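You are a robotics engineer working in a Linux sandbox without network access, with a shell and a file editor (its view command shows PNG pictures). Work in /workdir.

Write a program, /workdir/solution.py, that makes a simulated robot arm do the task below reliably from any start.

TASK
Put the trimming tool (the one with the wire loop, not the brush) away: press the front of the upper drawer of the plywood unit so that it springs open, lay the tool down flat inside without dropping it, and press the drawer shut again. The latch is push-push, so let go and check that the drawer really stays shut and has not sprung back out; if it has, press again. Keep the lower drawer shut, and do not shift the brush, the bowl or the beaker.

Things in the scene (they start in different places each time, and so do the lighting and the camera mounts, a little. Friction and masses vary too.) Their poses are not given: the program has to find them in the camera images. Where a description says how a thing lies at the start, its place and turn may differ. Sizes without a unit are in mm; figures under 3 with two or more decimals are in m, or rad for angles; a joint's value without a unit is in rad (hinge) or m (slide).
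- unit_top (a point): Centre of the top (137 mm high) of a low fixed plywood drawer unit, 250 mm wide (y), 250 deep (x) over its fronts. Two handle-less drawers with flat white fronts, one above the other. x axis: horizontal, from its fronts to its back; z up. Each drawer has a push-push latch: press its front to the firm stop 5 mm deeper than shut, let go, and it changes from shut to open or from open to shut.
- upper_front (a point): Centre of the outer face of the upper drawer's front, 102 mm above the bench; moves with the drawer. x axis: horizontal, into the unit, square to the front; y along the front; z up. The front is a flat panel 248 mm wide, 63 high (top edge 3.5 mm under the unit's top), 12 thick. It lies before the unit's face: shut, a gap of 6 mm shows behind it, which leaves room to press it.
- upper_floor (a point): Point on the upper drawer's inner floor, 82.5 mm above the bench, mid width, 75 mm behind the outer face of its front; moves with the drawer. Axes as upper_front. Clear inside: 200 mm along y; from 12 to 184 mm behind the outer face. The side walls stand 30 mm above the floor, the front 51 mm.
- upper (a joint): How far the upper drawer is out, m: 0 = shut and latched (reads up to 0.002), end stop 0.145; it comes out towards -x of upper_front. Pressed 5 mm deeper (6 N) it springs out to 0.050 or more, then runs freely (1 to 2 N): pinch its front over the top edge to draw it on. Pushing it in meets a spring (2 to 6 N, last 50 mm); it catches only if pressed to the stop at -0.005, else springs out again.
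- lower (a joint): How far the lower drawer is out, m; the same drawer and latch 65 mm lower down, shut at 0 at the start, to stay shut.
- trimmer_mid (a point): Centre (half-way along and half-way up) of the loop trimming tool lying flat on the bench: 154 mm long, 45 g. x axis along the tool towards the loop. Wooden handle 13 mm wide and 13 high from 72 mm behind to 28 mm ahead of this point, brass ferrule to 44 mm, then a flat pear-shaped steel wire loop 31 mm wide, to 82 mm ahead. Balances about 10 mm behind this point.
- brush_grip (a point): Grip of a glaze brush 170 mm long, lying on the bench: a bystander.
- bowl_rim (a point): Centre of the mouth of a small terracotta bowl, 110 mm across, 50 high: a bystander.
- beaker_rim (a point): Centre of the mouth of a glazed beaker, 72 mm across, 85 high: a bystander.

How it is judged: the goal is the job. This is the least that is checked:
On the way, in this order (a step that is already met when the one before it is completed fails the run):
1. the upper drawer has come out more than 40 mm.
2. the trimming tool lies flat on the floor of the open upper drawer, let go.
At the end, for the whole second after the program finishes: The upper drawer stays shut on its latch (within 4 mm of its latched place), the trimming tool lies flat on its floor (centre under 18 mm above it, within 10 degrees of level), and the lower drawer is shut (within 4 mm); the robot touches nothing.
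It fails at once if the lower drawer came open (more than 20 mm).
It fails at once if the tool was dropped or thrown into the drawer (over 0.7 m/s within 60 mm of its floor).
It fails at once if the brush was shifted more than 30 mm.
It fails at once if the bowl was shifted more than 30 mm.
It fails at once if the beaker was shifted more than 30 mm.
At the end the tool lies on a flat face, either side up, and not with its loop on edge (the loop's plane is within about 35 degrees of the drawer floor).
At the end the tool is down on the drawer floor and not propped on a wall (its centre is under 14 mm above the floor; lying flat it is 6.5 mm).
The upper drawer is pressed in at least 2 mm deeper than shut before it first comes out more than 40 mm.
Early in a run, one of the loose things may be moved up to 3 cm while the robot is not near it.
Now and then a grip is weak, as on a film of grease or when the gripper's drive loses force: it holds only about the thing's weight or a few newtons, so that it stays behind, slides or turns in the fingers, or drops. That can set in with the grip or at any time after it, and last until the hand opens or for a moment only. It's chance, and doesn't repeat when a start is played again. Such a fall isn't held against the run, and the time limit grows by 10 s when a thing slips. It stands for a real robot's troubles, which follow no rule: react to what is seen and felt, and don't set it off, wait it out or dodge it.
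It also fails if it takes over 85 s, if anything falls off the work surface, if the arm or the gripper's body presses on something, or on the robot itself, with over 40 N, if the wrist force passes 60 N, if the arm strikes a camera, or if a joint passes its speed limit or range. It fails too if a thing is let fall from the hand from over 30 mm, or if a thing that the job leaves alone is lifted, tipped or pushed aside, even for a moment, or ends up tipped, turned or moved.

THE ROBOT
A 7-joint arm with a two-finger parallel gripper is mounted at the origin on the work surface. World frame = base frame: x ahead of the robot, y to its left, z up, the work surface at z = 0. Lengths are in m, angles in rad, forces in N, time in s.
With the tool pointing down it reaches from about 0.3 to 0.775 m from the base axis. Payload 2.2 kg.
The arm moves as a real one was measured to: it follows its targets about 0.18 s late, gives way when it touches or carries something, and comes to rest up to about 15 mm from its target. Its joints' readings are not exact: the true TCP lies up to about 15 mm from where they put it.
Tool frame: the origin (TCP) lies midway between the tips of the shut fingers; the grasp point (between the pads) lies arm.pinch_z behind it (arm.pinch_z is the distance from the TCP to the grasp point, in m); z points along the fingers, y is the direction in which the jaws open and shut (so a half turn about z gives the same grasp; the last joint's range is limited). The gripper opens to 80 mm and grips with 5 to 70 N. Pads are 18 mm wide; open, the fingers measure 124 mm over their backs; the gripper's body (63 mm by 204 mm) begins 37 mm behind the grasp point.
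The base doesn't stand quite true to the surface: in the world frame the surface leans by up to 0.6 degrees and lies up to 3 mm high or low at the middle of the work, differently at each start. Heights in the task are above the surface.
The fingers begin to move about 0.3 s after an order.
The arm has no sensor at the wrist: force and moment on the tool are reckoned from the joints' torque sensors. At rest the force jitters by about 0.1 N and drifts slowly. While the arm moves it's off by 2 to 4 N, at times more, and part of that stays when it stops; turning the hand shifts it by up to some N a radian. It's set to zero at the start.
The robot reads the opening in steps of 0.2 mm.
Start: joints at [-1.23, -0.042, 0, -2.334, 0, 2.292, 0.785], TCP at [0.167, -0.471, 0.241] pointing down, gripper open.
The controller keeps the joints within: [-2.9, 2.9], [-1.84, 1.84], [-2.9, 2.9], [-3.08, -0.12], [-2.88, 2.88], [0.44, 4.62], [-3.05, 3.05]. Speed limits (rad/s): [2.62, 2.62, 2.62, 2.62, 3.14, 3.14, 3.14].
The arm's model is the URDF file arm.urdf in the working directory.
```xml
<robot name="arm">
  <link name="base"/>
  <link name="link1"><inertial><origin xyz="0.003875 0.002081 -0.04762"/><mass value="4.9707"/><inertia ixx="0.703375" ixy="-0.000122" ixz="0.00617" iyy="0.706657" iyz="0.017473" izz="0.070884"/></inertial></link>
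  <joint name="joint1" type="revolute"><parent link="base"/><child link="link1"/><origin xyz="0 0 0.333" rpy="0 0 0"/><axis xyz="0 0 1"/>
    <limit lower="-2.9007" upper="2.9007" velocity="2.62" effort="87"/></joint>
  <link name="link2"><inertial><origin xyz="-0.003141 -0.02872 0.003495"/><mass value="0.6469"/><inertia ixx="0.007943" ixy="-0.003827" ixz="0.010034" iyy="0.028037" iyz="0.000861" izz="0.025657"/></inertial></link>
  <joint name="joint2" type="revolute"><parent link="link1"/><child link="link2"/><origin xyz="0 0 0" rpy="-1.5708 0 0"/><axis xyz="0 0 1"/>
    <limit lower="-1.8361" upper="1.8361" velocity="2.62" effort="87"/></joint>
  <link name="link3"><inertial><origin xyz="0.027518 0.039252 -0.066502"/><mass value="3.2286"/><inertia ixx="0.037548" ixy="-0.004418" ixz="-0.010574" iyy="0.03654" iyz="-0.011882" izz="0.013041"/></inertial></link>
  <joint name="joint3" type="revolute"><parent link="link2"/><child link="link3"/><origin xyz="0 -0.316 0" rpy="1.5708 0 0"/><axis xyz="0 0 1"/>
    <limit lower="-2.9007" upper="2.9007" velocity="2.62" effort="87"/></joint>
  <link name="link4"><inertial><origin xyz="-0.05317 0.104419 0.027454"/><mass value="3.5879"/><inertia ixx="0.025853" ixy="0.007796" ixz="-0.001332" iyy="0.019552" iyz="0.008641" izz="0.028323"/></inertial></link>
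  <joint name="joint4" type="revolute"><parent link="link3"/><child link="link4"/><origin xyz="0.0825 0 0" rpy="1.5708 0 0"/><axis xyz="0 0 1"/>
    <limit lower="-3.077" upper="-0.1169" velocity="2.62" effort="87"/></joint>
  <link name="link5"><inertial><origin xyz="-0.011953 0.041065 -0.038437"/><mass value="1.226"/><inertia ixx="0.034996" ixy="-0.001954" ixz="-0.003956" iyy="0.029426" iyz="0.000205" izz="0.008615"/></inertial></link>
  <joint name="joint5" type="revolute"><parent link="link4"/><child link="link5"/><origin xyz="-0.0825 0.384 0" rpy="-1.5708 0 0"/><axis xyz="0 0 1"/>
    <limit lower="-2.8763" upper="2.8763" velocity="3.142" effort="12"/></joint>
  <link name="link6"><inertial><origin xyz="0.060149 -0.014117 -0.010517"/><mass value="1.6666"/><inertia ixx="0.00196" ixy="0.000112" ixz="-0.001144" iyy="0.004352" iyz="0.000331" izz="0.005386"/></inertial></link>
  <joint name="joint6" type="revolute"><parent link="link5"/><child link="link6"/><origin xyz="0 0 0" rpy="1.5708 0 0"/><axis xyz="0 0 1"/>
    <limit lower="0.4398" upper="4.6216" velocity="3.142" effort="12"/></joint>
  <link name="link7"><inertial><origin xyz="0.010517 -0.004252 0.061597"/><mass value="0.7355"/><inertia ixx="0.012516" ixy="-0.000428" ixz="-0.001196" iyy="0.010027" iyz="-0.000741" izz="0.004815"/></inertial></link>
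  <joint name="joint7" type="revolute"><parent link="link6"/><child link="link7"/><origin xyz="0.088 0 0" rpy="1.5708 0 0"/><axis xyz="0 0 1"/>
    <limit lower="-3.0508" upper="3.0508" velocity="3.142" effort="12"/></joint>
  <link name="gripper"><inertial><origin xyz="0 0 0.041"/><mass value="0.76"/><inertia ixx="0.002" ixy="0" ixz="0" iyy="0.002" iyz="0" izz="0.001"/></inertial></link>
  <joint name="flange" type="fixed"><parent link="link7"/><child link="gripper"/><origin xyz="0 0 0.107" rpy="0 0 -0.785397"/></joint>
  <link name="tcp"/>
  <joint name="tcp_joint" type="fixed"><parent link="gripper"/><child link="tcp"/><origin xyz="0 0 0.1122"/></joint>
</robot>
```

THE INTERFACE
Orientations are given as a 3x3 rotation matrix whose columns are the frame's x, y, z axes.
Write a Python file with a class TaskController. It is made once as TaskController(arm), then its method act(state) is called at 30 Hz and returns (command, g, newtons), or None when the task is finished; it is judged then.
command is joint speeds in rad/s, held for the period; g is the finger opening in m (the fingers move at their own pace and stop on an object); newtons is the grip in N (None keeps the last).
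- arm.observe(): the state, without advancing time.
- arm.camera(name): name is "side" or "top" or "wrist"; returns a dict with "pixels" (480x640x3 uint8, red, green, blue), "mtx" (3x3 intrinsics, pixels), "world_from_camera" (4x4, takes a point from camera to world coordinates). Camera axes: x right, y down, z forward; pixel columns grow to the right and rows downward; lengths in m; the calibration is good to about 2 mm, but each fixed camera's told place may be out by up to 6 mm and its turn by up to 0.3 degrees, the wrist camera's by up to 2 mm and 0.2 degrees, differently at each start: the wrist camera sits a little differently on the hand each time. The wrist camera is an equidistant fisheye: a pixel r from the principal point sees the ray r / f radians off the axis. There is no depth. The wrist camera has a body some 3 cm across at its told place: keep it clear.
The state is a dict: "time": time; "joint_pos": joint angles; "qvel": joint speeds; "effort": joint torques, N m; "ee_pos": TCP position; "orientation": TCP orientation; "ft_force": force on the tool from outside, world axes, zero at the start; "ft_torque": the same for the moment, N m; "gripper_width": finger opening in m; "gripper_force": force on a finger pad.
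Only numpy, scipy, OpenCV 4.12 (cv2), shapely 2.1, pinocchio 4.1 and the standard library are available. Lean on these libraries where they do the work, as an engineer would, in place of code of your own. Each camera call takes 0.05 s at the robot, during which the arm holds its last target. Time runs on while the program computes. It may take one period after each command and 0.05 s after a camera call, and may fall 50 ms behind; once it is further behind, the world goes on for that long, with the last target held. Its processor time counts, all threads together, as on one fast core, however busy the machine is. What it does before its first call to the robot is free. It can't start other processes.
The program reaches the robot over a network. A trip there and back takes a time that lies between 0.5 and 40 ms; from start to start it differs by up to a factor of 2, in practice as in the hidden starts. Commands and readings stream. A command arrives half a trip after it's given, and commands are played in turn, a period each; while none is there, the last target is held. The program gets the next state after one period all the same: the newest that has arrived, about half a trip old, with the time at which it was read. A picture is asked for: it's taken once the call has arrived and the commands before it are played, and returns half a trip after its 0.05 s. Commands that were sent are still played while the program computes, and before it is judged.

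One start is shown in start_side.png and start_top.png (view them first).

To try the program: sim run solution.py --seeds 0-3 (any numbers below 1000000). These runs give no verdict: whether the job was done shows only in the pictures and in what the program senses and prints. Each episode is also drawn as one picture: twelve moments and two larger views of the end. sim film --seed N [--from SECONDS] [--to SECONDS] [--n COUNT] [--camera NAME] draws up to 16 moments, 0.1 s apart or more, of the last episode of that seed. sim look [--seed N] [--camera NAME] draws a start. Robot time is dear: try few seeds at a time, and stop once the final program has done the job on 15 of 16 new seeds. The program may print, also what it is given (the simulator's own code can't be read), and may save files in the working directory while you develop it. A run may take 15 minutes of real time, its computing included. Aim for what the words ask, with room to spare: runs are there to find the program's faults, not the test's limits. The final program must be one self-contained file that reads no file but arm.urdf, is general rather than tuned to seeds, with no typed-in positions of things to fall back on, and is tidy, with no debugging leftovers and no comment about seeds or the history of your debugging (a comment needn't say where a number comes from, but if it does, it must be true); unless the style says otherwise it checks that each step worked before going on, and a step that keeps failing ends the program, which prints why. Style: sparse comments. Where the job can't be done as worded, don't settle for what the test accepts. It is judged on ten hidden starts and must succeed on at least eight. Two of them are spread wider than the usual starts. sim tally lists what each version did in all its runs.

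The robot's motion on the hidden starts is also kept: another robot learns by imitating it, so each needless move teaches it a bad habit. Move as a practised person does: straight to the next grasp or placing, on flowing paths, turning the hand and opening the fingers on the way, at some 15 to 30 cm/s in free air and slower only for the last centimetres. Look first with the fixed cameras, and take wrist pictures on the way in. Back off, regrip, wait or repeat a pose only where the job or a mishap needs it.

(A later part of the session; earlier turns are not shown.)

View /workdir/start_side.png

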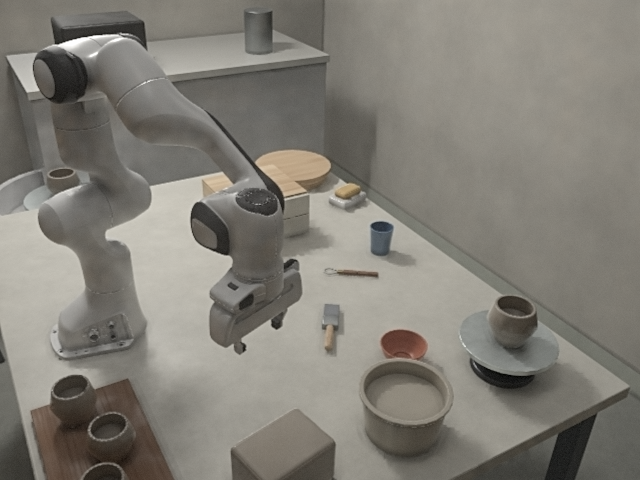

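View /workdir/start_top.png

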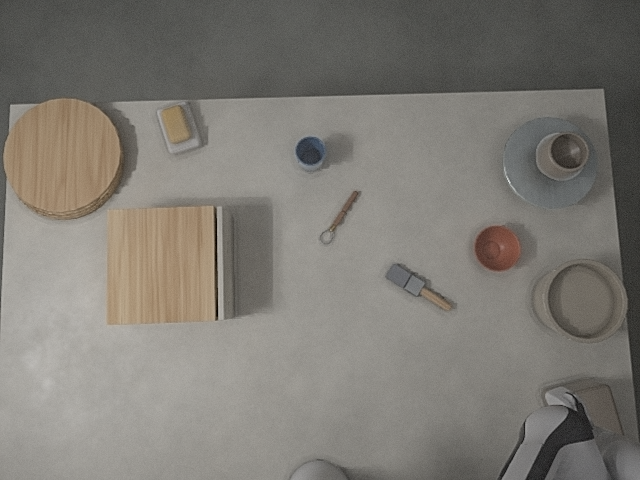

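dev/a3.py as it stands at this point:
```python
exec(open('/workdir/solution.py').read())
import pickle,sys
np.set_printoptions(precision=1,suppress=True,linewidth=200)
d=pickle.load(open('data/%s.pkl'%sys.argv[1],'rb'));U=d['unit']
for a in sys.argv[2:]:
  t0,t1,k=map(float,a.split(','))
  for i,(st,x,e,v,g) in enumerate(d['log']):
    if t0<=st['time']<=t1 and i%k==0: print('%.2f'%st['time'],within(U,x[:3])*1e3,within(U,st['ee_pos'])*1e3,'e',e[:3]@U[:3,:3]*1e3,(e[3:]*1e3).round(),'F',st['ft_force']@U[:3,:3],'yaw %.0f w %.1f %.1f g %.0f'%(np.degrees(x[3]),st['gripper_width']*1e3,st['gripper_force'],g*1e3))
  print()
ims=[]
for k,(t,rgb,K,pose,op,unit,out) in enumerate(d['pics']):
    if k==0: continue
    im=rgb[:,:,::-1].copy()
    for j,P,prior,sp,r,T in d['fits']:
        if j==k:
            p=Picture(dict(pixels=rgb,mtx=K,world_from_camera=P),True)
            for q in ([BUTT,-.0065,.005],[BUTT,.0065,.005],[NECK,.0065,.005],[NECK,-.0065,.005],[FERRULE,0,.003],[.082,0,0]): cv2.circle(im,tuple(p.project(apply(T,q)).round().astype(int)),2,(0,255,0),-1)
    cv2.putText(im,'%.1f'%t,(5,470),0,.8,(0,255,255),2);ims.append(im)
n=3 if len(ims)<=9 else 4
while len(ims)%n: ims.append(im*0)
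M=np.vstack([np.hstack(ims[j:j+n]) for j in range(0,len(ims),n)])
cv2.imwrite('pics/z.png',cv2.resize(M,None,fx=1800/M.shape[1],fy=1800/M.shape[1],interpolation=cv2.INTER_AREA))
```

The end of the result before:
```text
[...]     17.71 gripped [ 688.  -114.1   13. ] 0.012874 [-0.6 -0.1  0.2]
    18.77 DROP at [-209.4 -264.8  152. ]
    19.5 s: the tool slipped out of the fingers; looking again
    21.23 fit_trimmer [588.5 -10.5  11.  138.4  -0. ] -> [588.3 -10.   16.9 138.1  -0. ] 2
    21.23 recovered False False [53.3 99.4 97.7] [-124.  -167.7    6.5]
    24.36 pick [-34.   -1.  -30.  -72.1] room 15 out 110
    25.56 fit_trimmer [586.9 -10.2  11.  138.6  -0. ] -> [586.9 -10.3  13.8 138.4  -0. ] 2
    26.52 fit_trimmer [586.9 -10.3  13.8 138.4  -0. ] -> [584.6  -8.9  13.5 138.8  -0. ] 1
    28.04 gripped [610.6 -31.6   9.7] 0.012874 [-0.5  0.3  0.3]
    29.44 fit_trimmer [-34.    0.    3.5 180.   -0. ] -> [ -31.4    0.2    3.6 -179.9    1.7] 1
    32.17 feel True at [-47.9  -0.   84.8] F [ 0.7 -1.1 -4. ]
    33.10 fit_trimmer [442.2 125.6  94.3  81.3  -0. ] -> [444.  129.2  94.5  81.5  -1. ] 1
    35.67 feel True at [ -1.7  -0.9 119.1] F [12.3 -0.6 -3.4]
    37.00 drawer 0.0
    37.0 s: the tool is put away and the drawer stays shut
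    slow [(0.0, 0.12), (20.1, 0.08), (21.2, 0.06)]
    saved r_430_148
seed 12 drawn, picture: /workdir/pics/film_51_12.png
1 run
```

```bash
cd /workdir; python3 dev/a3.py r_493_085; cp pics/z.png pics/z2.png; python3 dev/a3.py r_430_148 12.5,13.4,2;  python3 - <<'E'
exec(open('/workdir/solution.py').read())
import pickle
d=pickle.load(open('data/r_402_160.pkl','rb'));ims=[]
for j,P,prior,sp,r,T in d['fits']:
    if r==40: ims.append(d['pics'][j][1][:440,200:440,::-1])
d=pickle.load(open('data/r_542_258.pkl','rb'))
a=np.hstack(ims[:3]+[d['pics'][-4][1][:440,:,::-1],d['pics'][-2][1][:440,:,::-1]]);cv2.imwrite('pics/z.png',a)
E
```

View /workdir/pics/z.png

View /workdir/pics/z2.png

```text
12.53 [-215.8 -263.     6.2] [-215.9 -263.2    5.3] e [0.1 0.2 0.9] [-1.  2.  1.] F [-0.6  0.8  0.2] yaw -3 w 28.6 0.0 g 0
12.60 [-215.8 -263.     6.2] [-215.9 -263.3    5.5] e [0.1 0.3 0.7] [-1.  2.  1.] F [-0.5  1.1  0.2] yaw -3 w 22.3 0.0 g 0
12.67 [-215.8 -263.     6.2] [-215.9 -263.4    5.5] e [0.1 0.4 0.7] [-1.  2.  1.] F [0.2 1.3 0.3] yaw -3 w 15.9 0.3 g 0
12.73 [-215.8 -263.     6.2] [-215.8 -263.5    5.6] e [0.  0.5 0.6] [-1.  3.  0.] F [-0.3  1.1 -0.5] yaw -3 w 12.7 24.9 g 0
12.80 [-215.8 -263.     8.3] [-215.8 -263.4    5.5] e [0.  0.5 0.6] [-1.  2.  0.] F [-0.4  1.4 -0.1] yaw -3 w 12.7 24.9 g 0
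12.87 [-215.9 -263.    14.2] [-215.8 -263.4    5.5] e [0.  0.5 0.6] [-1.  2.  0.] F [-0.2  1.3  0. ] yaw -3 w 12.7 24.9 g 0
12.93 [-216.  -263.1   23.4] [-215.8 -263.5    5.6] e [0.  0.5 0.8] [-1.  3.  0.] F [-0.1  1.4 -0.6] yaw -3 w 13.0 4.4 g 0
13.00 [-216.1 -263.1   35.1] [-215.8 -264.1    6.9] e [0.  1.1 1.8] [-1.  4.  0.] F [ 0.2  1.7 -1.1] yaw -3 w 13.0 1.3 g 0
13.07 [-216.2 -263.2   48.8] [-215.8 -265.5   11.2] e [-0.   2.4  2.7] [-0.  8.  0.] F [-0.1  1.2 -2. ] yaw -3 w 13.0 1.2 g 0
13.13 [-216.3 -263.3   63.8] [-215.9 -266.6   18.9] e [-0.1  3.5  3.3] [-0.  9.  0.] F [ 0.1  1.5 -1.3] yaw -3 w 9.3 0.0 g 0
13.20 [-216.4 -263.4   74.3] [-216.  -267.2   29.7] e [-0.1  4.   3.4] [-0.  9. -0.] F [-0.4  0.1 -0.5] yaw -3 w 2.2 0.0 g 34
13.27 [-216.5 -263.4   80.8] [-216.1 -267.3   42.9] e [-0.1  4.   3.2] [-0.  7. -0.] F [ 0.1  0.6 -0.2] yaw -3 w 0.6 0.0 g 34
13.33 [-216.5 -263.4   86.8] [-216.2 -266.9   56.8] e [-0.1  3.5  3. ] [-1.  5. -0.] F [-0.6  1.2  0.6] yaw -3 w 0.5 0.0 g 34
13.40 [-216.6 -263.5   94.8] [-216.2 -266.2   68.3] e [-0.1  2.7  2.3] [-1.  4. -1.] F [-0.   0.4  1.1] yaw -3 w 0.5 0.0 g 34
```

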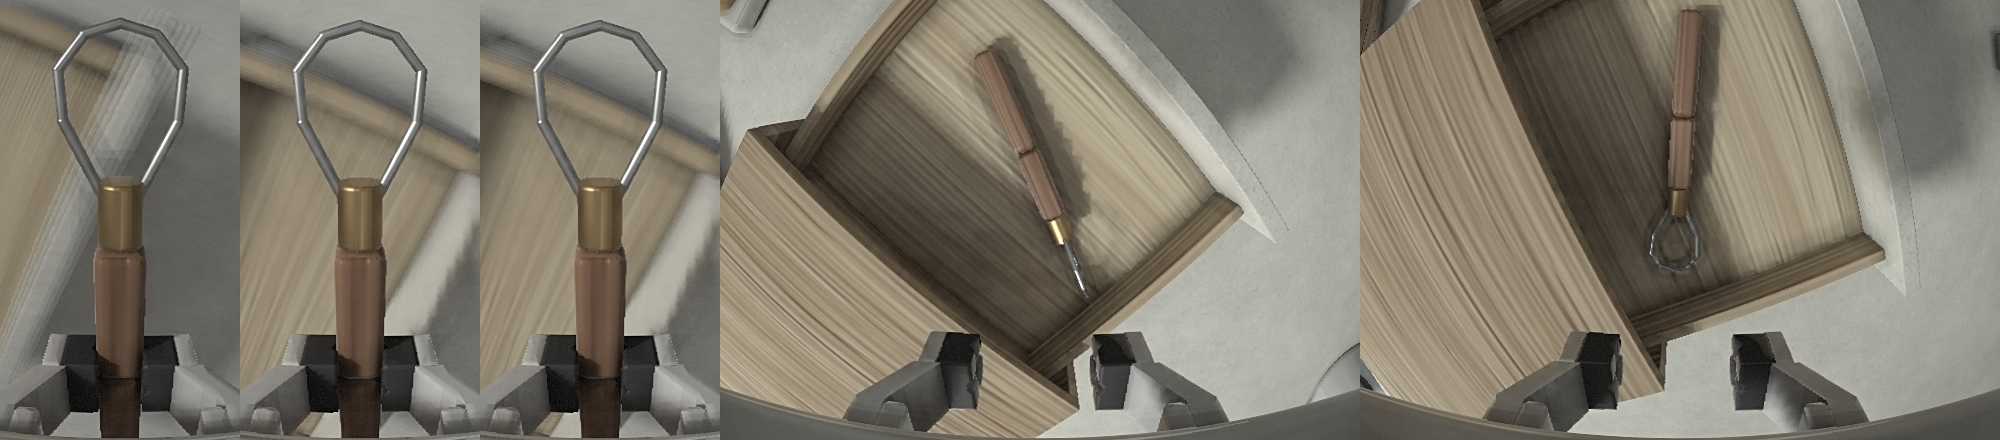

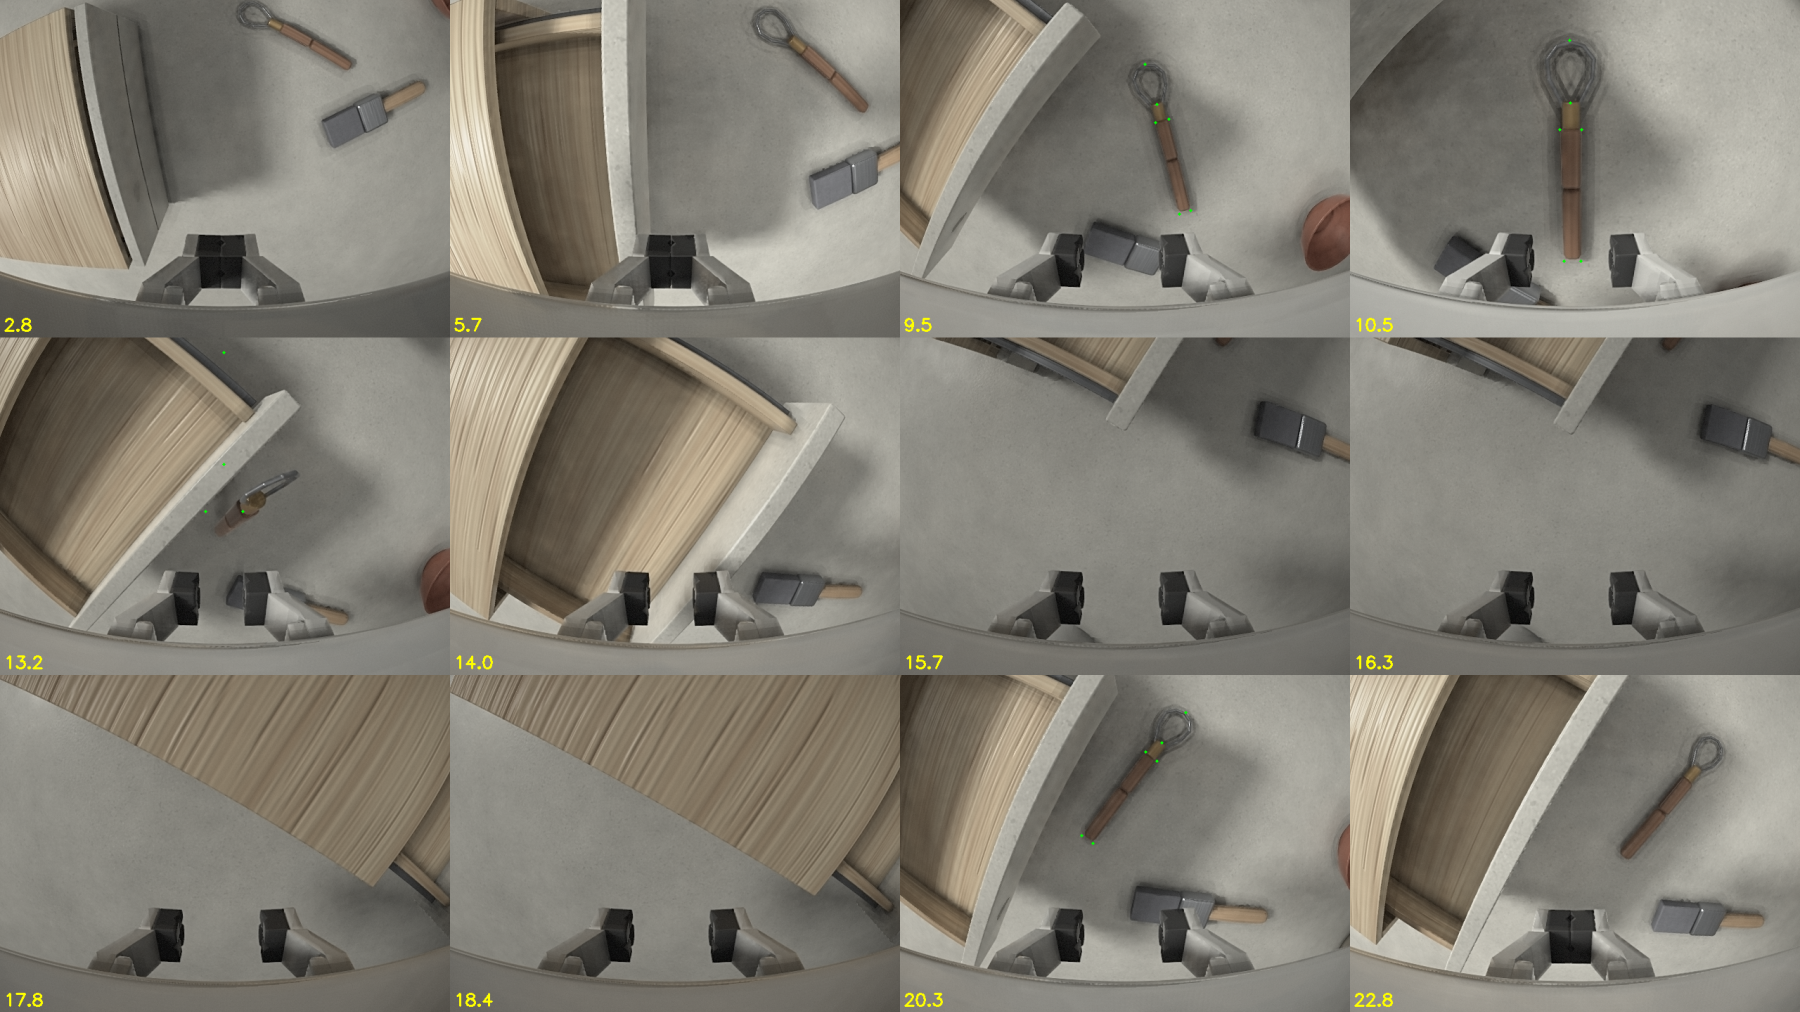

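```bash
cd /workdir; cat > dev/t11.py <<'E'
exec(open('/workdir/solution.py').read())
import pickle,glob
np.set_printoptions(precision=2,suppress=True,linewidth=200)
_al=align
def align(*a):
    T,sh=_al(*a);align.sh=sh;align.T=T;return T,sh
def desc(T): return np.r_[T[:3,3]*1e3,np.degrees([pitch_of(T)])]
for n in sorted(glob.glob('data/r_*')):
  d=pickle.load(open(n,'rb'))
  for j,P,prior,sp,r,T in d['fits']:
    t,rgb,K,pose,op,_,_=d['pics'][j];p=Picture(dict(pixels=rgb,mtx=K,world_from_camera=P),True,op)
    if r==40:
        T,e=fit_trimmer(p,prior,sp,r,.1);print(n[7:14],round(t,1),round(op,4),e,desc(prior),desc(align.T),align.sh)
E
python3 dev/t11.py
cat > dev/t12.py <<'E'
exec(open('/workdir/solution.py').read())
import pickle,glob
np.set_printoptions(precision=2,suppress=True,linewidth=200)
ims=[]
for n in sorted(glob.glob('data/r_*')):
  d=pickle.load(open(n,'rb'))
  for t,rgb,K,pose,op,U,out in d['pics'][1:]:
    if n[7:14]=='402_160' and t>34: continue
    p=Picture(dict(pixels=rgb,mtx=K,world_from_camera=pose),True,op)
    for h in (.012,.1):
        if pose[2,3]<.22: continue
        T=find_trimmer(p,np.r_[pose[:2,3],h],.24,.7)
        if T is not None:
            xs=np.arange(-.09,.09,.001);im=p.plan(T,xs,np.arange(-.02,.02,.001))
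            c=im[25:115,17:23].reshape(-1,3).mean(0)
            im=im[:,:,::-1].astype(np.uint8).copy();cv2.putText(im,'%.2f'%((c[0]-c[1])/(c[0]-c[2])),(0,10),0,.4,(0,255,255),1);ims.append(im)
while len(ims)%40: ims.append(im*0)
cv2.imwrite('pics/z.png',np.vstack([np.hstack(ims[j:j+40]) for j in range(0,len(ims),40)]))
E
python3 dev/t12.py
```

View /workdir/pics/z.png

```text
402_160 33.1 0.0129 0 [10.   0.   3.5 -0. ] [ 9.33  0.11  3.66 -0.47] [0.   1.   0.   0.   0.   0.57]
402_160 43.2 0.0129 0 [10.   0.   3.5 -0. ] [ 9.26 -0.02  3.66 -0.48] [0.   1.   0.   0.   0.   0.57]
402_160 53.6 0.0129 0 [10.   0.   3.5 -0. ] [ 9.28 -0.02  3.66 -0.49] [0.   1.   0.   0.   0.   0.57]
402_160 64.0 0.0129 0 [10.   0.   3.5 -0. ] [ 7.32 -0.02  3.62 -0.44] [0.   0.9  0.   0.14 0.   0.43]
402_160 74.4 0.0129 0 [10.   0.   3.5 -0. ] [ 9.26 -0.02  3.66 -0.48] [0.   1.   0.   0.   0.   0.57]
430_148 29.4 0.0129 1 [-34.    0.    3.5  -0. ] [-31.38   0.24   3.64   1.74] [1.  0.  0.4 0.  0.4 0. ]
482_186 14.4 0.0129 0 [10.   0.   4.5 -0. ] [ 8.57 -0.16  4.64 -0.5 ] [0.   1.   0.   0.29 0.   0.29]
484_246 18.6 0.0127 1 [10.   0.   3.5 -0. ] [10.39 -0.25  3.66 -0.5 ] [0.   1.   0.   0.43 0.   0.57]
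493_085 13.2 0.019 0 [10.   0.   3.5 -0. ] [10.13  0.91  3.49  0.06] [0.   0.   0.   0.14 0.   0.  ]
515_151 14.8 0.0127 1 [-10.    0.    3.5  -0. ] [-7.9  -0.68  3.36 -0.61] [1.  0.  0.9 0.  0.8 0. ]
523_136 22.0 0.0129 1 [-10.    0.    3.5  -0. ] [-12.35  -0.16   3.38  -0.79] [1.  0.  0.8 0.  0.8 0. ]
541_190 20.0 0.0129 1 [10.   0.   3.5 -0. ] [ 8.92 -1.45  3.66 -0.49] [0.   1.   0.   0.57 0.   0.57]
542_258 16.1 0.0129 1 [-10.    0.    3.5  -0. ] [-12.29   0.83   3.5   -0.53] [0.9 0.  0.8 0.  0.8 0. ]
548_223 14.2 0.0173 0 [-10.    0.    3.5  -0. ] [-3.28 -0.85  3.52  0.19] [0.1 0.  0.  0.  0.  0. ]
548_223 32.1 0.0129 1 [-10.    0.    3.5  -0. ] [-12.64   0.94   3.44  -0.34] [1.  0.  0.8 0.  0.8 0. ]
566_159 21.6 0.0127 1 [10.   0.   3.5 -0. ] [ 9.89  0.86  3.7  -0.6 ] [0.   1.   0.   0.57 0.   0.57]
634_123 15.5 0.0129 1 [10.   0.   3.5 -0. ] [10.    0.11  3.68 -0.56] [0.   1.   0.   0.57 0.   0.43]
635_060 19.6 0.0129 1 [10.   0.   3.5 -0. ] [ 9.02  0.03  3.65 -0.47] [0.   1.   0.   0.57 0.   0.57]
```

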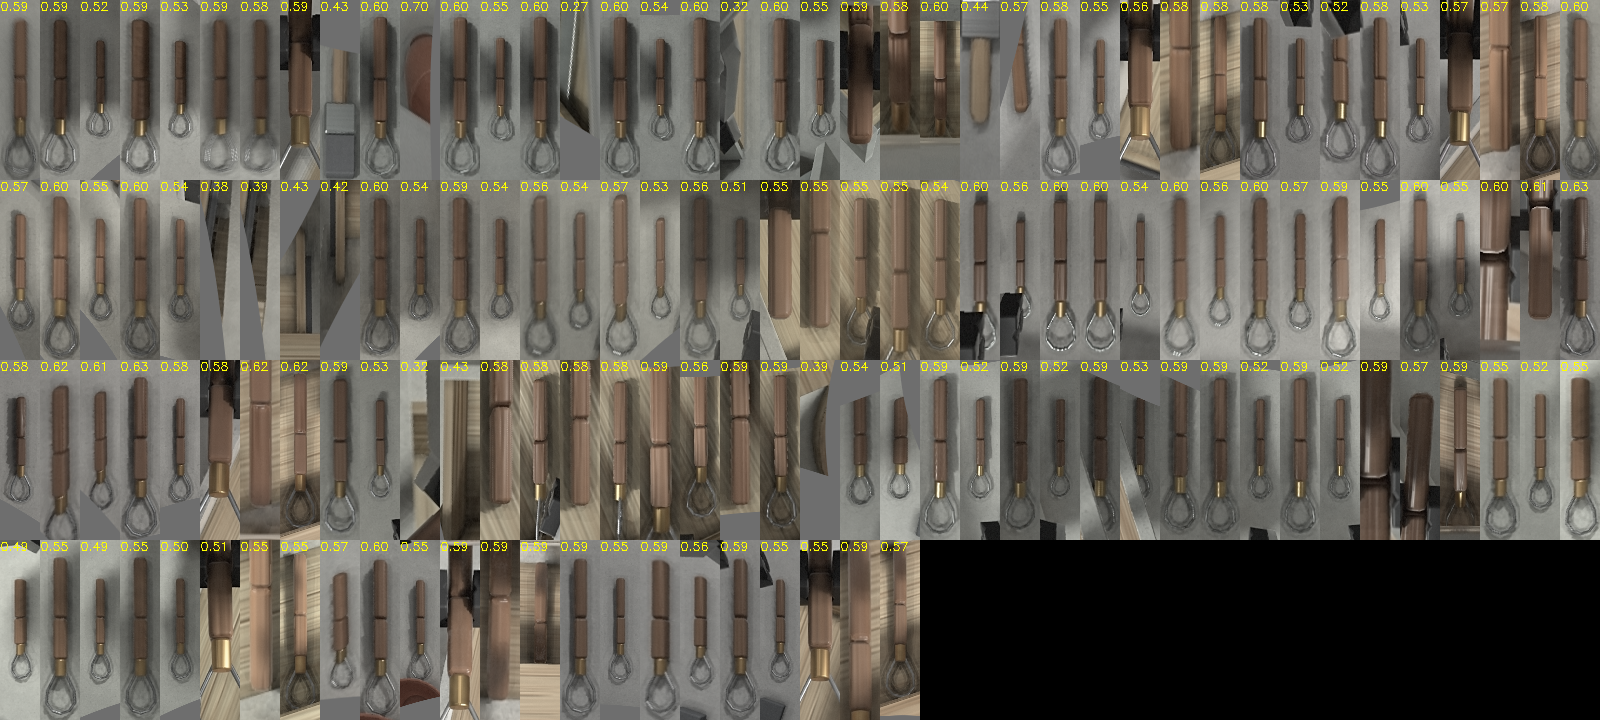

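```bash
cd /workdir && cat -n solution.py | sed -n 1,520p
```

```bash
cd /workdir && cat -n solution.py | sed -n 520,1100p
```

```bash
cd /workdir && ls dev data | head -100; cat dev/dbg.py dev/drop.py dev/ed.py dev/a3.py dev/t8.py dev/t11.py dev/t12.py
```

```text
     1	"""Puts the loop trimming tool away in the upper push-push drawer.
     2	
     3	The gripper's body is longer than the drawer's opening is deep, so the tool cannot be set down crosswise.
     4	It enters at a slant, turns until its loop is under the unit's top, and is lowered until it touches the floor.
     5	"""
     6	from collections import deque, namedtuple
     7	from functools import lru_cache
     8	from itertools import product
     9	
    10	import cv2
    11	import numpy as np
    12	import pinocchio as pin
    13	from scipy.optimize import least_squares
    14	from shapely import transform
    15	from shapely.geometry import Point, box
    16	
    17	cv2.setNumThreads(1)
    18	
    19	DT = 1 / 30
    20	UP = np.array([0, 0, 1.0])
    21	Z, YAW = 2, 3
    22	LEVEL = np.array([1.0, 1, 0, 1])
    23	
    24	# Unit frame: origin on the bench under the middle of the shut fronts' outer face, x into the unit.
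    25	UNIT_TOP, UNIT_HALF, UNIT_FACE, UNIT_BACK = 0.137, 0.125, 0.018, 0.250
    26	FRONT_TOP, FRONT_THICK, SEAM_HEIGHT = 0.1335, 0.012, 0.0695
    27	FLOOR, WALL_TOP, INNER_HALF, INNER_BACK = 0.0825, 0.1125, 0.100, 0.184
    28	TRAVEL, SHORT_PULL, SPRUNG, OVERTRAVEL = 0.145, 0.109, 0.040, 0.005
    29	
    30	# Trimmer frame: origin at its centre, x towards the loop.
    31	BUTT, NECK, FERRULE, LOOP_CENTRE, LOOP_RADIUS = -0.072, 0.028, 0.044, 0.0665, 0.0155
    32	HALF_THICK, BALANCE = 0.0065, -0.010
    33	TRIMMER_OUTLINE = box(BUTT, -HALF_THICK, LOOP_CENTRE, HALF_THICK).union(Point(LOOP_CENTRE, 0).buffer(LOOP_RADIUS, 3))
    34	
    35	FINGER, BODY_HALF_X, BODY_HALF_Y = 0.014, 0.0315, 0.102
    36	OPENING, GRIP, TIP_GAP = 0.034, 25.0, 0.003
    37	PRESS_HEIGHT, CLEAR_HEIGHT, CARRY_HEIGHT, VIEW_HEIGHT = 0.118, 0.143, 0.160, 0.225
    38	SPEED, ACCELERATION, TURN_RATE = 0.30, 1.0, 1.7
    39	
    40	
    41	class Mishap(Exception):
    42	    """A step went wrong in a way that a fresh look and another try may mend."""
    43	
    44	
    45	class GiveUp(Exception):
    46	    pass
    47	
    48	
    49	# ---------------------------------------------------------------- geometry
    50	
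    51	def wrap(a):
    52	    return (a + np.pi) % (2 * np.pi) - np.pi
    53	
    54	
    55	def frame(p, yaw=0.0, pitch=0.0):
    56	    T = np.eye(4)
    57	    T[:3, :3], T[:3, 3] = pin.rpy.rpyToMatrix(0.0, float(pitch), float(yaw)), p
    58	    return T
    59	
    60	
    61	def hand_frame(pose):
    62	    """Tool frame for a pose (x, y, z, yaw); the fingers always point down."""
    63	    return frame(pose[:3], pose[YAW]) @ np.diag([1.0, -1, -1, 1])
    64	
    65	
    66	def yaw_of(T):
    67	    return np.arctan2(T[1, 0], T[0, 0])
    68	
    69	
    70	def pitch_of(T):
    71	    return -np.arcsin(np.clip(T[2, 0], -1, 1))
    72	
    73	
    74	def apply(T, p):
    75	    return np.asarray(p, float) @ T[:3, :3].T + T[:3, 3]
    76	
    77	
    78	def within(T, p):
    79	    return (np.asarray(p, float) - T[:3, 3]) @ T[:3, :3]
    80	
    81	
    82	def placed(outline, T):
    83	    return transform(outline, lambda p: p @ T[:2, :2].T + T[:2, 3])
    84	
    85	
    86	# ---------------------------------------------------------------- seeing
    87	
    88	class Picture:
    89	    def __init__(self, shot, fisheye=False, opening=0.0):
    90	        self.rgb, self.K, self.pose = shot["pixels"], shot["mtx"], shot["world_from_camera"]
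    91	        self.fisheye, self.opening = fisheye, opening
    92	
    93	    def project(self, p):
    94	        c = within(self.pose, p)
    95	        if self.fisheye:
    96	            r = np.hypot(c[..., 0], c[..., 1]) + 1e-9
    97	            scale = np.arctan2(r, c[..., 2]) / r
    98	        else:
    99	            scale = 1 / c[..., 2]
   100	        return c[..., :2] * scale[..., None] * np.diag(self.K)[:2] + self.K[:2, 2]
   101	
   102	    def sees(self, uv):
   103	        """Whether pixels are in the picture and, for the wrist camera, not covered by the hand."""
   104	        u, v = uv[..., 0], uv[..., 1]
   105	        seen = (u > 3) & (u < 636) & (v > 3) & (v < 476)
   106	        if self.fisheye:
   107	            side = abs(u - self.K[0, 2])
   108	            fingers = (v > 322) & (side > 1500 * self.opening - 10) & (side < 1950 * self.opening + 130)
   109	            seen &= ~fingers & (v < 425 - 4.5e-4 * side ** 2)
   110	        return seen
   111	
   112	    def at(self, uv):
   113	        return cv2.remap(self.rgb, uv.astype(np.float32), None, cv2.INTER_LINEAR,
   114	                         borderValue=(110, 110, 110)).astype(np.float32)
   115	
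   116	    def grid(self, T, xs, ys):
   117	        return self.project(apply(T, np.stack(np.broadcast_arrays(xs[:, None], ys[None, :], 0.0), -1)))
   118	
   119	    def plan(self, T, xs, ys):
   120	        """The picture redrawn on the xy plane of T: rows follow xs, columns follow ys."""
   121	        return self.at(self.grid(T, xs, ys))
   122	
   123	
   124	def warmth(rgb):
   125	    return (rgb[..., 0] - rgb[..., 2]) / (rgb.sum(-1) + 30)
   126	
   127	
   128	def redness(rgb):
   129	    return (rgb[..., 0] - rgb[..., 1]) / (rgb.sum(-1) + 30)
   130	
   131	
   132	def lightness(rgb):
   133	    return np.log(rgb.mean(-1) + 10)
   134	
   135	
   136	def stain(channel):
   137	    """Along profiles that end on the background: the excess of red over a channel, zero in light and shade alike."""
   138	    def feature(rgb):
   139	        ground = rgb[:, -3:].mean(1, keepdims=True) + 1
   140	        excess = rgb[..., 0] - rgb[..., channel] * ground[..., 0] / ground[..., channel]
   141	        return excess / (rgb.sum(-1).min(1, keepdims=True) + 30)
   142	    return feature
   143	
   144	
   145	def blobs(mask, xs, ys):
   146	    """Centre, long axis, length and width of each patch in a plan's mask."""
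   147	    count, labels, stats, _ = cv2.connectedComponentsWithStats(mask.astype(np.uint8))
   148	    for k in range(1, count):
   149	        left, row, cols, rows, area = stats[k]
   150	        if area >= 25:
   151	            i, j = np.nonzero(labels[row:row + rows, left:left + cols] == k)
   152	            p = np.c_[xs[i + row], ys[j + left]]
   153	            var, axes = np.linalg.eigh(np.cov(p.T))
   154	            yield p.mean(0), np.arctan2(axes[1, 1], axes[0, 1]), *np.sqrt(12 * np.maximum(var[::-1], 0))
   155	
   156	
   157	def find_unit(top):
   158	    """The unit's frame from overhead: a wooden square with a dark slit along its front."""
   159	    step = 0.005
   160	    xs, ys = np.arange(0.1, 1.0, step), np.arange(-0.7, 0.8, step)
   161	    warm = cv2.blur(warmth(top.plan(frame(UNIT_TOP * UP), xs, ys)), (3, 3))
   162	    wood = np.clip((warm - np.median(warm) - 0.02) / 0.03, 0, 1).astype(np.float32)
   163	    u, v = np.meshgrid(*[np.arange(-30, 31) * step] * 2, indexing="ij")
   164	    best = (-1,)
   165	    for a in np.radians(np.arange(0, 90, 5)):
   166	        d = np.maximum(abs(u * np.cos(a) + v * np.sin(a)), abs(v * np.cos(a) - u * np.sin(a)))
   167	        inside, ring = d < 0.118, (d > 0.124) & (d < 0.145)
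   168	        score = cv2.filter2D(wood, -1, inside / inside.sum() - ring / ring.sum(), borderType=cv2.BORDER_CONSTANT)
   169	        i, j = np.unravel_index(score.argmax(), score.shape)
   170	        best = max(best, (score[i, j], xs[i], ys[j], a))
   171	    score, x, y, a = best
   172	    if score < 0.5:
   173	        return None
   174	
   175	    xs, ys = np.arange(-0.15, -0.085, 0.001), np.arange(-0.1, 0.1, 0.004)
   176	    best = (-1,)
   177	    for yaw in (np.radians(np.arange(-6, 6.1, 0.75))[:, None] + a + np.arange(4) * np.pi / 2).ravel():
   178	        row = lightness(top.plan(frame([x, y, UNIT_TOP], yaw), xs, ys)).mean(1)
   179	        slit = np.minimum(row[:-14], row[14:]) - row[7:-7]
   180	        best = max(best, (slit.max(), yaw, xs[7 + slit.argmax()]))
   181	    unit = frame([x, y, 0], best[1]) @ frame([best[2] - (FRONT_THICK + UNIT_FACE) / 2, 0, 0])
   182	
   183	    # Only the side that faces away from the camera shows the true outline of the top.
   184	    side = -np.sign(within(unit, top.pose[:3, 3])[1])
   185	    xs, ys = np.arange(0.03, 0.14, 0.003), np.arange(0.095, 0.16, 0.001)
   186	    row = np.median(warmth(top.plan(unit @ frame(UNIT_TOP * UP), xs, side * ys)), 0)
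   187	    return unit @ frame([0, side * (ys[2 + np.argmax(row[:-4] - row[4:])] - UNIT_HALF), 0])
   188	
   189	
   190	def find_bystanders(top):
   191	    """Outline and height of the beaker, the bowl and the brush, as far as they show."""
   192	    xs, ys = np.arange(0.2, 1.0, 0.003), np.arange(-0.65, 0.4, 0.003)
   193	    found = {}
   194	    rgb = cv2.blur(top.plan(frame(0.065 * UP), xs, ys), (3, 3))
   195	    warm, red = warmth(rgb), redness(rgb)
   196	    for name, mask, radius, height in (("beaker", warm < np.median(warm) - 0.03, 0.036, 0.085),
   197	                                       ("bowl", red > np.median(red) + 0.06, 0.055, 0.050)):
   198	        for c, _, length, width in blobs(mask, xs, ys):
   199	            if 1.45 * radius < width and length < 2.5 * radius:
   200	                found[name] = Point(c).buffer(radius + 0.001, 6), height
   201	
   202	    warm = warmth(cv2.blur(top.plan(frame(0.01 * UP), xs, ys), (2, 2)))
   203	    best = 0.15
   204	    for c, a, length, width in blobs(warm > np.median(warm) + 0.045, xs, ys):
   205	        if 0.065 < length < 0.095 and 0.016 < width < 0.03:
   206	            for T in (frame([*c, 0.01], a), frame([*c, 0.01], a + np.pi)):
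   207	                head = top.plan(T, np.arange(0.09, 0.125, 0.004), np.array([-0.04, -0.01, 0, 0.01, 0.04]))
   208	                light = lightness(head).mean(0)
   209	                bristles = light[[0, -1]].mean() - light[1:-1].mean()
   210	                if bristles > best:
   211	                    outline = box(-0.042, -0.012, 0.04, 0.012).union(box(0.036, -0.025, 0.132, 0.025))
   212	                    best, found["brush"] = bristles, (placed(outline, T), 0.022)
   213	    return found
   214	
   215	
   216	def find_trimmer(picture, centre, reach, least=0.75):
   217	    """The trimmer's frame at the height of `centre`: a reddish bar of the right size with one brass end."""
   218	    step = 0.002
   219	    xs = np.arange(-reach, reach, step)
   220	    red = redness(cv2.blur(picture.plan(frame(centre), xs, xs), (3, 3)))
   221	    thin = cv2.morphologyEx(red, cv2.MORPH_TOPHAT, np.ones((11, 11), np.uint8))[::2, ::2]
   222	    i, j = np.nonzero(thin > 0.018)
   223	    if not len(i):
   224	        return None
   225	    spots = 2 * np.c_[j, i][np.argsort(-thin[i, j])[:1200]].astype(np.float32)
   226	    along = np.r_[np.linspace(-0.053, 0.053, 11), -0.066, 0.066] / step
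   227	
   228	    def line(a, side):
   229	        offsets = np.outer(along, [np.sin(a), np.cos(a)]) + np.array([np.cos(a), -np.sin(a)]) * side / step
   230	        return cv2.remap(red, spots[:, None] + offsets.astype(np.float32), None, cv2.INTER_LINEAR,
   231	                         borderMode=cv2.BORDER_REPLICATE)
   232	
   233	    best = (0,)
   234	    for a in np.radians(np.arange(0, 180, 5)):
   235	        ridge = np.clip((line(a, 0) - np.maximum(line(a, -0.012), line(a, 0.012))) / 0.02, 0, 1)
   236	        score = ridge[:, :11].mean(1) - 0.1 * ridge[:, 11:].sum(1)
   237	        best = max(best, (score.max(), a, *spots[score.argmax()]))
   238	    if best[0] < least:
   239	        return None
   240	    _, a, j, i = best
   241	    T = frame(centre + np.array([i * step - reach, j * step - reach, 0]), a)
   242	
   243	    xs, ys = np.arange(-0.075, 0.0751, 0.001), np.arange(-0.014, 0.0141, 0.001)
   244	    for _ in range(2):
   245	        red = redness(cv2.blur(picture.plan(T, xs, ys), (3, 3)))
   246	        m = cv2.moments(np.clip((red - np.maximum(red[:, :1], red[:, -1:])) / 0.01 - 0.9, 0, 1))
   247	        if m["m00"] < 300:
   248	            return None
   249	        T = T @ frame([xs[0] + m["m01"] / m["m00"] * 0.001, ys[0] + m["m10"] / m["m00"] * 0.001, 0],
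   250	                      m["mu11"] / m["mu02"])
   251	    rgb = picture.plan(T, xs, np.array([-0.002, 0, 0.002])).mean(1)
   252	    flanks = picture.plan(T, xs, np.array([-0.012, 0.012])).mean(1)
   253	    brass = np.convolve((warmth(rgb) - warmth(flanks)) - 1.6 * (redness(rgb) - redness(flanks)), np.ones(9), "same")
   254	    if brass[xs < -0.03].max() > brass[xs > 0.03].max():
   255	        T = T @ frame([0, 0, 0], np.pi)
   256	    return T @ frame([-(BUTT + FERRULE) / 2, 0, 0])
   257	
   258	
   259	# A model edge from a to b, across which `feature` falls (kind 1), rises (-1) or dips (0) towards `out`.
   260	# Edges that `swell` share one unknown offset in pixels, as blur gives a thin thing's sides.
   261	Edge = namedtuple("Edge", "a b count out feature kind least swell", defaults=(0,))
   262	Marks = namedtuple("Marks", "points uv normal swell")
   263	
   264	
   265	def trace(picture, T, edge, reach):
   266	    """Looks for an edge within `reach` pixels of where T puts it."""
   267	    points = np.linspace(edge.a, edge.b, edge.count)
   268	    uv = picture.project(apply(T, points))
   269	    along = picture.project(apply(T, points + 0.01 * np.subtract(edge.b, edge.a))) - uv
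   270	    along /= np.linalg.norm(along, axis=1, keepdims=True)
   271	    normal = along[:, ::-1] * [1, -1]
   272	    outward = picture.project(apply(T, points + 0.001 * np.array(edge.out))) - uv
   273	    normal *= np.sign((outward * normal).sum(1))[:, None]
   274	    steps = np.arange(-reach - 3, reach + 4.0)
   275	    line = uv[:, None] + steps[:, None] * normal[:, None]
   276	    value = edge.feature(sum(picture.at(line + k * along[:, None]) for k in range(-2, 3)) / 5)
   277	    if edge.kind:
   278	        response = edge.kind * (2 * (value[:, 1:-3] - value[:, 3:-1]) + value[:, :-4] - value[:, 4:]) / 3
   279	    else:
   280	        response = np.minimum(value[:, :-4], value[:, 4:]) - value[:, 2:-2]
   281	    response[~picture.sees(line[:, 2:-2])] = 0
   282	    k = response[:, 1:-1].argmax(1) + 1
   283	    before, peak, after = (response[np.arange(edge.count), k + d] for d in (-1, 0, 1))
   284	    shift = steps[2:-2][k] + np.clip(0.5 * (after - before) / (2 * peak - before - after + 1e-9), -1, 1)
   285	    good = (peak > edge.least) & (peak >= np.maximum(before, after)) & picture.sees(uv)
   286	    return Marks(points[good], (uv + shift[:, None] * normal)[good], normal[good], np.full(good.sum(), edge.swell))
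   287	
   288	
   289	def align(picture, prior, spread, passes, swell=1.0):
   290	    """Fits a frame to edges in passes of (edges for a frame, reach). Also gives the share of each edge that fits."""
   291	    def moved(p):
   292	        return prior @ pin.SE3(pin.exp3(p[3:6]), p[:3].copy()).homogeneous
   293	
   294	    def misses(marks, p):
   295	        return ((picture.project(apply(moved(p), marks.points)) - marks.uv) * marks.normal).sum(1) + p[6] * marks.swell
   296	
   297	    def residual(p, marks, slack):
   298	        r = misses(marks, p)
   299	        return np.r_[r / (1 + (r / slack) ** 2) ** 0.3, p / spread]
   300	
   301	    p, spread = np.zeros(7), np.r_[spread, swell]
   302	    for edges_for, reach in passes:
   303	        edges = edges_for(moved(p))
   304	        traced = [trace(picture, moved(p), edge, reach) for edge in edges]
   305	        marks = Marks(*map(np.concatenate, zip(*traced)))
   306	        p = least_squares(residual, p, args=(marks, reach / 5), method="lm", x_scale=spread, max_nfev=80, ftol=1e-3).x
   307	    return moved(p), np.array([(abs(misses(m, p)) < 2).sum() / e.count for m, e in zip(traced, edges)])
   308	
   309	
   310	def fit_unit(picture, unit):
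   311	    """The shut unit's frame from a wrist picture taken above and before it."""
   312	    def across(x, z, *rest):
   313	        return Edge((x, -0.095, z), (x, 0.095, z), 20, (-1, 0, 0), *rest)
   314	
   315	    sides = [Edge((0.026, y, UNIT_TOP), (0.12, y, UNIT_TOP), 12, (0, y, 0), warmth, 1, 0.02)
   316	             for y in (-UNIT_HALF, UNIT_HALF)]
   317	    rough = [across(FRONT_THICK, FRONT_TOP, warmth, 1, 0.02)] + sides
   318	    fine = [across(FRONT_THICK, FRONT_TOP, lightness, -1, 0.15), across(UNIT_FACE, UNIT_TOP, lightness, 1, 0.12),
   319	            across(0, FRONT_TOP, lightness, 1, 0.06), across(0, SEAM_HEIGHT, lightness, 0, 0.05)] + sides
   320	    T, share = align(picture, unit, [0.01, 0.01, 0.006, 0.005, 0.005, 0.015],
   321	                     [(lambda T: rough, 55), (lambda T: fine, 9), (lambda T: fine, 4)])
   322	    return T if share[0] > 0.5 and share.sum() > 2.2 else None
   323	
   324	
   325	def fit_trimmer(picture, prior, spread, reach, swell=1.0):
   326	    """Fits the outline of handle and ferrule. Gives the frame, and how many of the two ends were seen."""
   327	    def edges(T):
   328	        eye = within(T, picture.pose[:3, 3])
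   329	
   330	        def grazed(axis, sign, at, half, radius):
   331	            core = np.array([at - sign * radius, (half - radius) * (1 if sign * (eye[axis] - at) < 0 else -1)])
   332	            ray = eye[[axis, 2]] - core
   333	            return core + radius * sign * np.array([ray[1], -ray[0]]) / np.linalg.norm(ray)
   334	
   335	        found = []
   336	        for sign, at, half, radius, channel in ((-1, BUTT, 0.006, 0.006, 1), (1, FERRULE, 0.0052, 0.0005, 2)):
   337	            x, z = grazed(0, sign, at, half, radius)
   338	            found.append(Edge((x, -0.002, z), (x, 0.002, z), 10, (sign, 0, 0), stain(channel), 1, 0.012))
   339	        for sign, (x0, x1, half, count) in product((-1, 1), ((-0.066, -0.018, 0.0064, 10), (-0.007, 0.022, 0.0061, 7))):
   340	            y, z = grazed(1, sign, sign * half, HALF_THICK, 0.0025)
   341	            found.append(Edge((x0, y, z), (x1, y, z), count, (0, sign, 0), stain(1), 1, 0.01, swell=1))
   342	        return found
   343	
   344	    T, share = align(picture, prior, spread, [(edges, reach), (edges, 7), (edges, 4)], swell)
   345	    return (T, int((share[:2] > 0.5).sum())) if share[2:].reshape(2, 2).sum(1).min() > 0.35 else (prior, 0)
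   346	
   347	
   348	def loop_on_edge(picture, tool):
   349	    """Seen from above: whether the wire shows along the tool's axis rather than to both sides of it."""
   350	    xs, ys = np.arange(0.054, 0.073, 0.002), np.arange(-0.021, 0.0211, 0.0005)
   351	    uv = picture.grid(tool, xs, ys)
   352	    rgb = cv2.blur(picture.at(uv), (2, 1))
   353	    left, middle, right = rgb[:, :-10], rgb[:, 5:-5], rgb[:, 10:]
   354	    wire = np.minimum(*(np.linalg.norm(middle - side, axis=-1) / (middle + side + 10).sum(-1) for side in (left, right)))
   355	    wire, ys = wire * picture.sees(uv[:, 5:-5]), ys[5:-5]
   356	    axis, *sides = (np.median(wire[:, abs(ys - y) < 0.0041].max(1)) for y in (0, -0.0125, 0.0125))
   357	    loop_on_edge.dbg=axis,sides
   358	    return axis > 0.03 and axis > 1.3 * np.mean(sides)
   359	
   360	
   361	def measure_drawer(picture, unit):
   362	    """How far the drawer is out, from where wood gives way to its white front."""
   363	    xs, ys = np.arange(-TRAVEL - 0.02, 0.045, 0.001), np.arange(-0.09, 0.091, 0.005)
   364	    uv = picture.grid(unit @ frame(FRONT_TOP * UP), xs, ys)
   365	    warm = np.ma.masked_array(warmth(picture.at(uv)), ~picture.sees(uv))
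   366	    shown = warm.count(1) >= 6
   367	    if shown.sum() < 30:
   368	        return None
   369	    row, xs = np.ma.median(warm[shown], 1).data, xs[shown]
   370	    wood = np.clip((row - np.percentile(row, 5) - 0.025) / 0.03, 0, 1)
   371	    rise = np.correlate(wood, np.repeat([-1, 1], 10) / 10, "valid")
   372	    if rise.max() < 0.5:
   373	        return None
   374	    x = xs[10 + rise.argmax()]
   375	    eye = within(unit, picture.pose[:3, 3])
   376	    if x < eye[0] and x < FRONT_THICK - 0.004:
   377	        x = eye[0] + (x - eye[0]) * (eye[2] - FLOOR) / (eye[2] - FRONT_TOP)
   378	    return float(np.clip(FRONT_THICK - x, 0, TRAVEL))
   379	
   380	
   381	# ---------------------------------------------------------------- planning
   382	
   383	# Place along the trimmer, +1 if the wrist camera is on the loop's side, the angle through which the shutting
   384	# jaws swing the tool, and the hand's yaw.
   385	Grasp = namedtuple("Grasp", "along flip twist yaw")
   386	# Hand positions behind the drawer's outer face, and the tool's angles to the drawer's x axis.
   387	Insertion = namedtuple("Insertion", "margin entry_x entry_turn x turn")
   388	
   389	GRASP_CHOICES = sorted((30 * abs(along - BALANCE) + 1.5 * abs(twist), along, twist) for along, twist in product(
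   390	    BALANCE + np.arange(-6, 4) * 0.008, np.radians([0, 15, -15, 30, -30])))
   391	
   392	
   393	def is_raised(tool):
   394	    return tool[2, 3] > FLOOR / 2
   395	
   396	
   397	def opening_for(twist):
   398	    return OPENING + 0.028 * abs(twist)
   399	
   400	
   401	@lru_cache
   402	def hand_parts(opening):
   403	    """Outline and height over the TCP of the fingers' tips and backs, the body and the wrist camera."""
   404	    return [(box(-0.011, -opening / 2 - 0.016, 0.011, opening / 2 + 0.016), 0.0),
   405	            (box(-0.012, -opening / 2 - 0.026, 0.012, opening / 2 + 0.026), 0.026),
   406	            (box(-BODY_HALF_X, -BODY_HALF_Y, BODY_HALF_X, BODY_HALF_Y), 0.046),
   407	            (box(0, -0.025, 0.092, 0.025), 0.072)]
   408	
   409	
   410	def clearance(pose, opening, obstacles):
   411	    """Least sideways gap between the hand, come straight down to a pose, and the obstacles it reaches down to."""
   412	    gap, T = 0.2, frame(pose[:3], pose[YAW])
   413	    for part, height in hand_parts(opening):
   414	        outline = placed(part, T)
   415	        gap = min([gap] + [outline.distance(shape) for shape, top in obstacles if pose[Z] + height < top + 0.006])
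   416	    return gap
   417	
   418	
   419	def swung(tool, grasp):
   420	    return tool @ frame([grasp.along, 0, 0], grasp.twist) @ frame([-grasp.along, 0, 0])
   421	
   422	
   423	def grasp_pose(tool, grasp):
   424	    yaw = yaw_of(tool) + grasp.twist + (grasp.flip < 0) * np.pi
   425	    return np.r_[apply(tool, [grasp.along, 0, 0]) + (TIP_GAP - HALF_THICK) * UP, grasp.yaw + wrap(yaw - grasp.yaw)]
   426	
   427	
   428	def yaw_range(p):
   429	    """What the last joint allows with the hand over p."""
   430	    middle = np.pi / 4 + np.arctan2(p[1], p[0])
   431	    return middle - 2.85, middle + 2.85
   432	
   433	
   434	def reachable(yaw, p):
   435	    """The winding of a yaw that the hand can take over p, or None."""
   436	    low, high = yaw_range(p)
   437	    yaw = low + (yaw - low) % (2 * np.pi)
   438	    return yaw if yaw < high else None
   439	
   440	
   441	@lru_cache
   442	def plan_insertion(along, out):
   443	    """The tool's way into the drawer, butt to the front, with the most room for both tool and hand."""
   444	    lip = UNIT_FACE + out
   445	    turn = np.radians(np.arange(0, 81))
   446	    c, s = np.cos(turn), np.sin(turn)
   447	    behind, ahead = (along - BUTT) * c + HALF_THICK * s, (LOOP_CENTRE - along) * c + LOOP_RADIUS
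   448	    body = BODY_HALF_X * c + BODY_HALF_Y * s
   449	    low, high = FRONT_THICK + np.maximum(behind, body), np.minimum(INNER_BACK - ahead, lip - body)
   450	    end = np.argmax(high - low)
   451	    room = (lip - FRONT_THICK - behind - ahead) / 2
   452	    entry = np.argmax(np.minimum(room, 0.015))
   453	    return Insertion(min((high - low)[end] / 2, room[entry]), FRONT_THICK + room[entry] + behind[entry], turn[entry],
   454	                     (low + high)[end] / 2, turn[end])
   455	
   456	
   457	def entry_yaw(unit, grasp, insertion):
   458	    """The hand's yaw on entering the drawer that is nearest to the grasp's, and the side the loop then points to."""
   459	    square = yaw_of(unit) + (grasp.flip < 0) * np.pi
   460	    mouth = apply(unit, [-0.06, 0, 0])
   461	    options = [(np.inf, 0)]
   462	    for side in (-1, 1):
   463	        entry, end = (reachable(square + side * turn, mouth) for turn in (insertion.entry_turn, insertion.turn))
   464	        if entry is not None and end is not None and abs(entry - end) < np.pi:
   465	            options.append((entry, side))
   466	    return min(options, key=lambda option: abs(option[0] - grasp.yaw))
   467	
   468	
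   469	# ---------------------------------------------------------------- moving
   470	
   471	def ease(u):
   472	    u = min(max(u, 0.0), 1.0)
   473	    return u * u * (3 - 2 * u)
   474	
   475	
   476	def unease(share):
   477	    return 0.5 - np.sin(np.arcsin(1 - 2 * np.clip(share, 0, 1)) / 3)
   478	
   479	
   480	def span_of(delta):
   481	    length, angle = np.linalg.norm(delta[:3]), np.abs(delta[3:]).sum()
   482	    return max(1.5 * length / SPEED, np.sqrt(6 * length / ACCELERATION), 1.5 * angle / TURN_RATE, np.sqrt(angle), 0.2)
   483	
   484	
   485	class Servo:
   486	    """Follows a path made of overlapping smooth strokes, making up for the arm's lag and friction."""
   487	
   488	    # Joint and task-space terms of a model that was checked against the arm's logged motion.
   489	    STIFFNESS = np.diag([40, 30, 50, 25, 35, 25, 10.0]), np.diag([400, 400, 400, 15, 15, 15.0])
   490	    DAMPING = np.diag([4, 6, 5, 5, 3, 2, 1.0]), np.diag([37, 37, 37, 2, 2, 2.0])
   491	    FRICTION = np.array([0.5, 0.8, 0.4, 0.9, 0.4, 0.65, 0.5])
   492	    ERROR_CAP = np.repeat([0.006, 0.025], 3)
   493	    WILLING = np.array([1, 1, 0.2, 1, 0.5, 1, 1])
   494	    LAG = 4
   495	
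   496	    def __init__(self):
   497	        self.model = pin.buildModelFromUrdf("arm.urdf")
   498	        self.data = self.model.createData()
   499	        self.tcp = self.model.getFrameId("tcp")
   500	        self.strokes, self.time = [], 0.0
   501	        self.creep, self.drift, self.rate = np.zeros(3), np.zeros(4), np.zeros(4)
   502	        self.error, self.integral, self.trim = np.zeros(6), np.zeros(6), np.zeros(6)
   503	        self.friction = np.zeros(7)
   504	        self.touching, self.blind = False, 0
   505	
   506	    def start(self, state):
   507	        self.q = self.sent = state["joint_pos"].copy()
   508	        self.smooth = self.q, self.q
   509	        self.pose = self.base = np.r_[state["ee_pos"], yaw_of(state["orientation"])]
   510	        self.past = deque([(hand_frame(self.pose), np.zeros(6))], self.LAG + 1)
   511	
   512	    @property
   513	    def goal(self):
   514	        return self.base + sum(delta for delta, _, _ in self.strokes)
   515	
   516	    @property
   517	    def left(self):
   518	        return max([start + span - self.time for _, start, span in self.strokes], default=0.0)
   519	
   520	    def stroke(self, delta, span=None, delay=0.0):
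```

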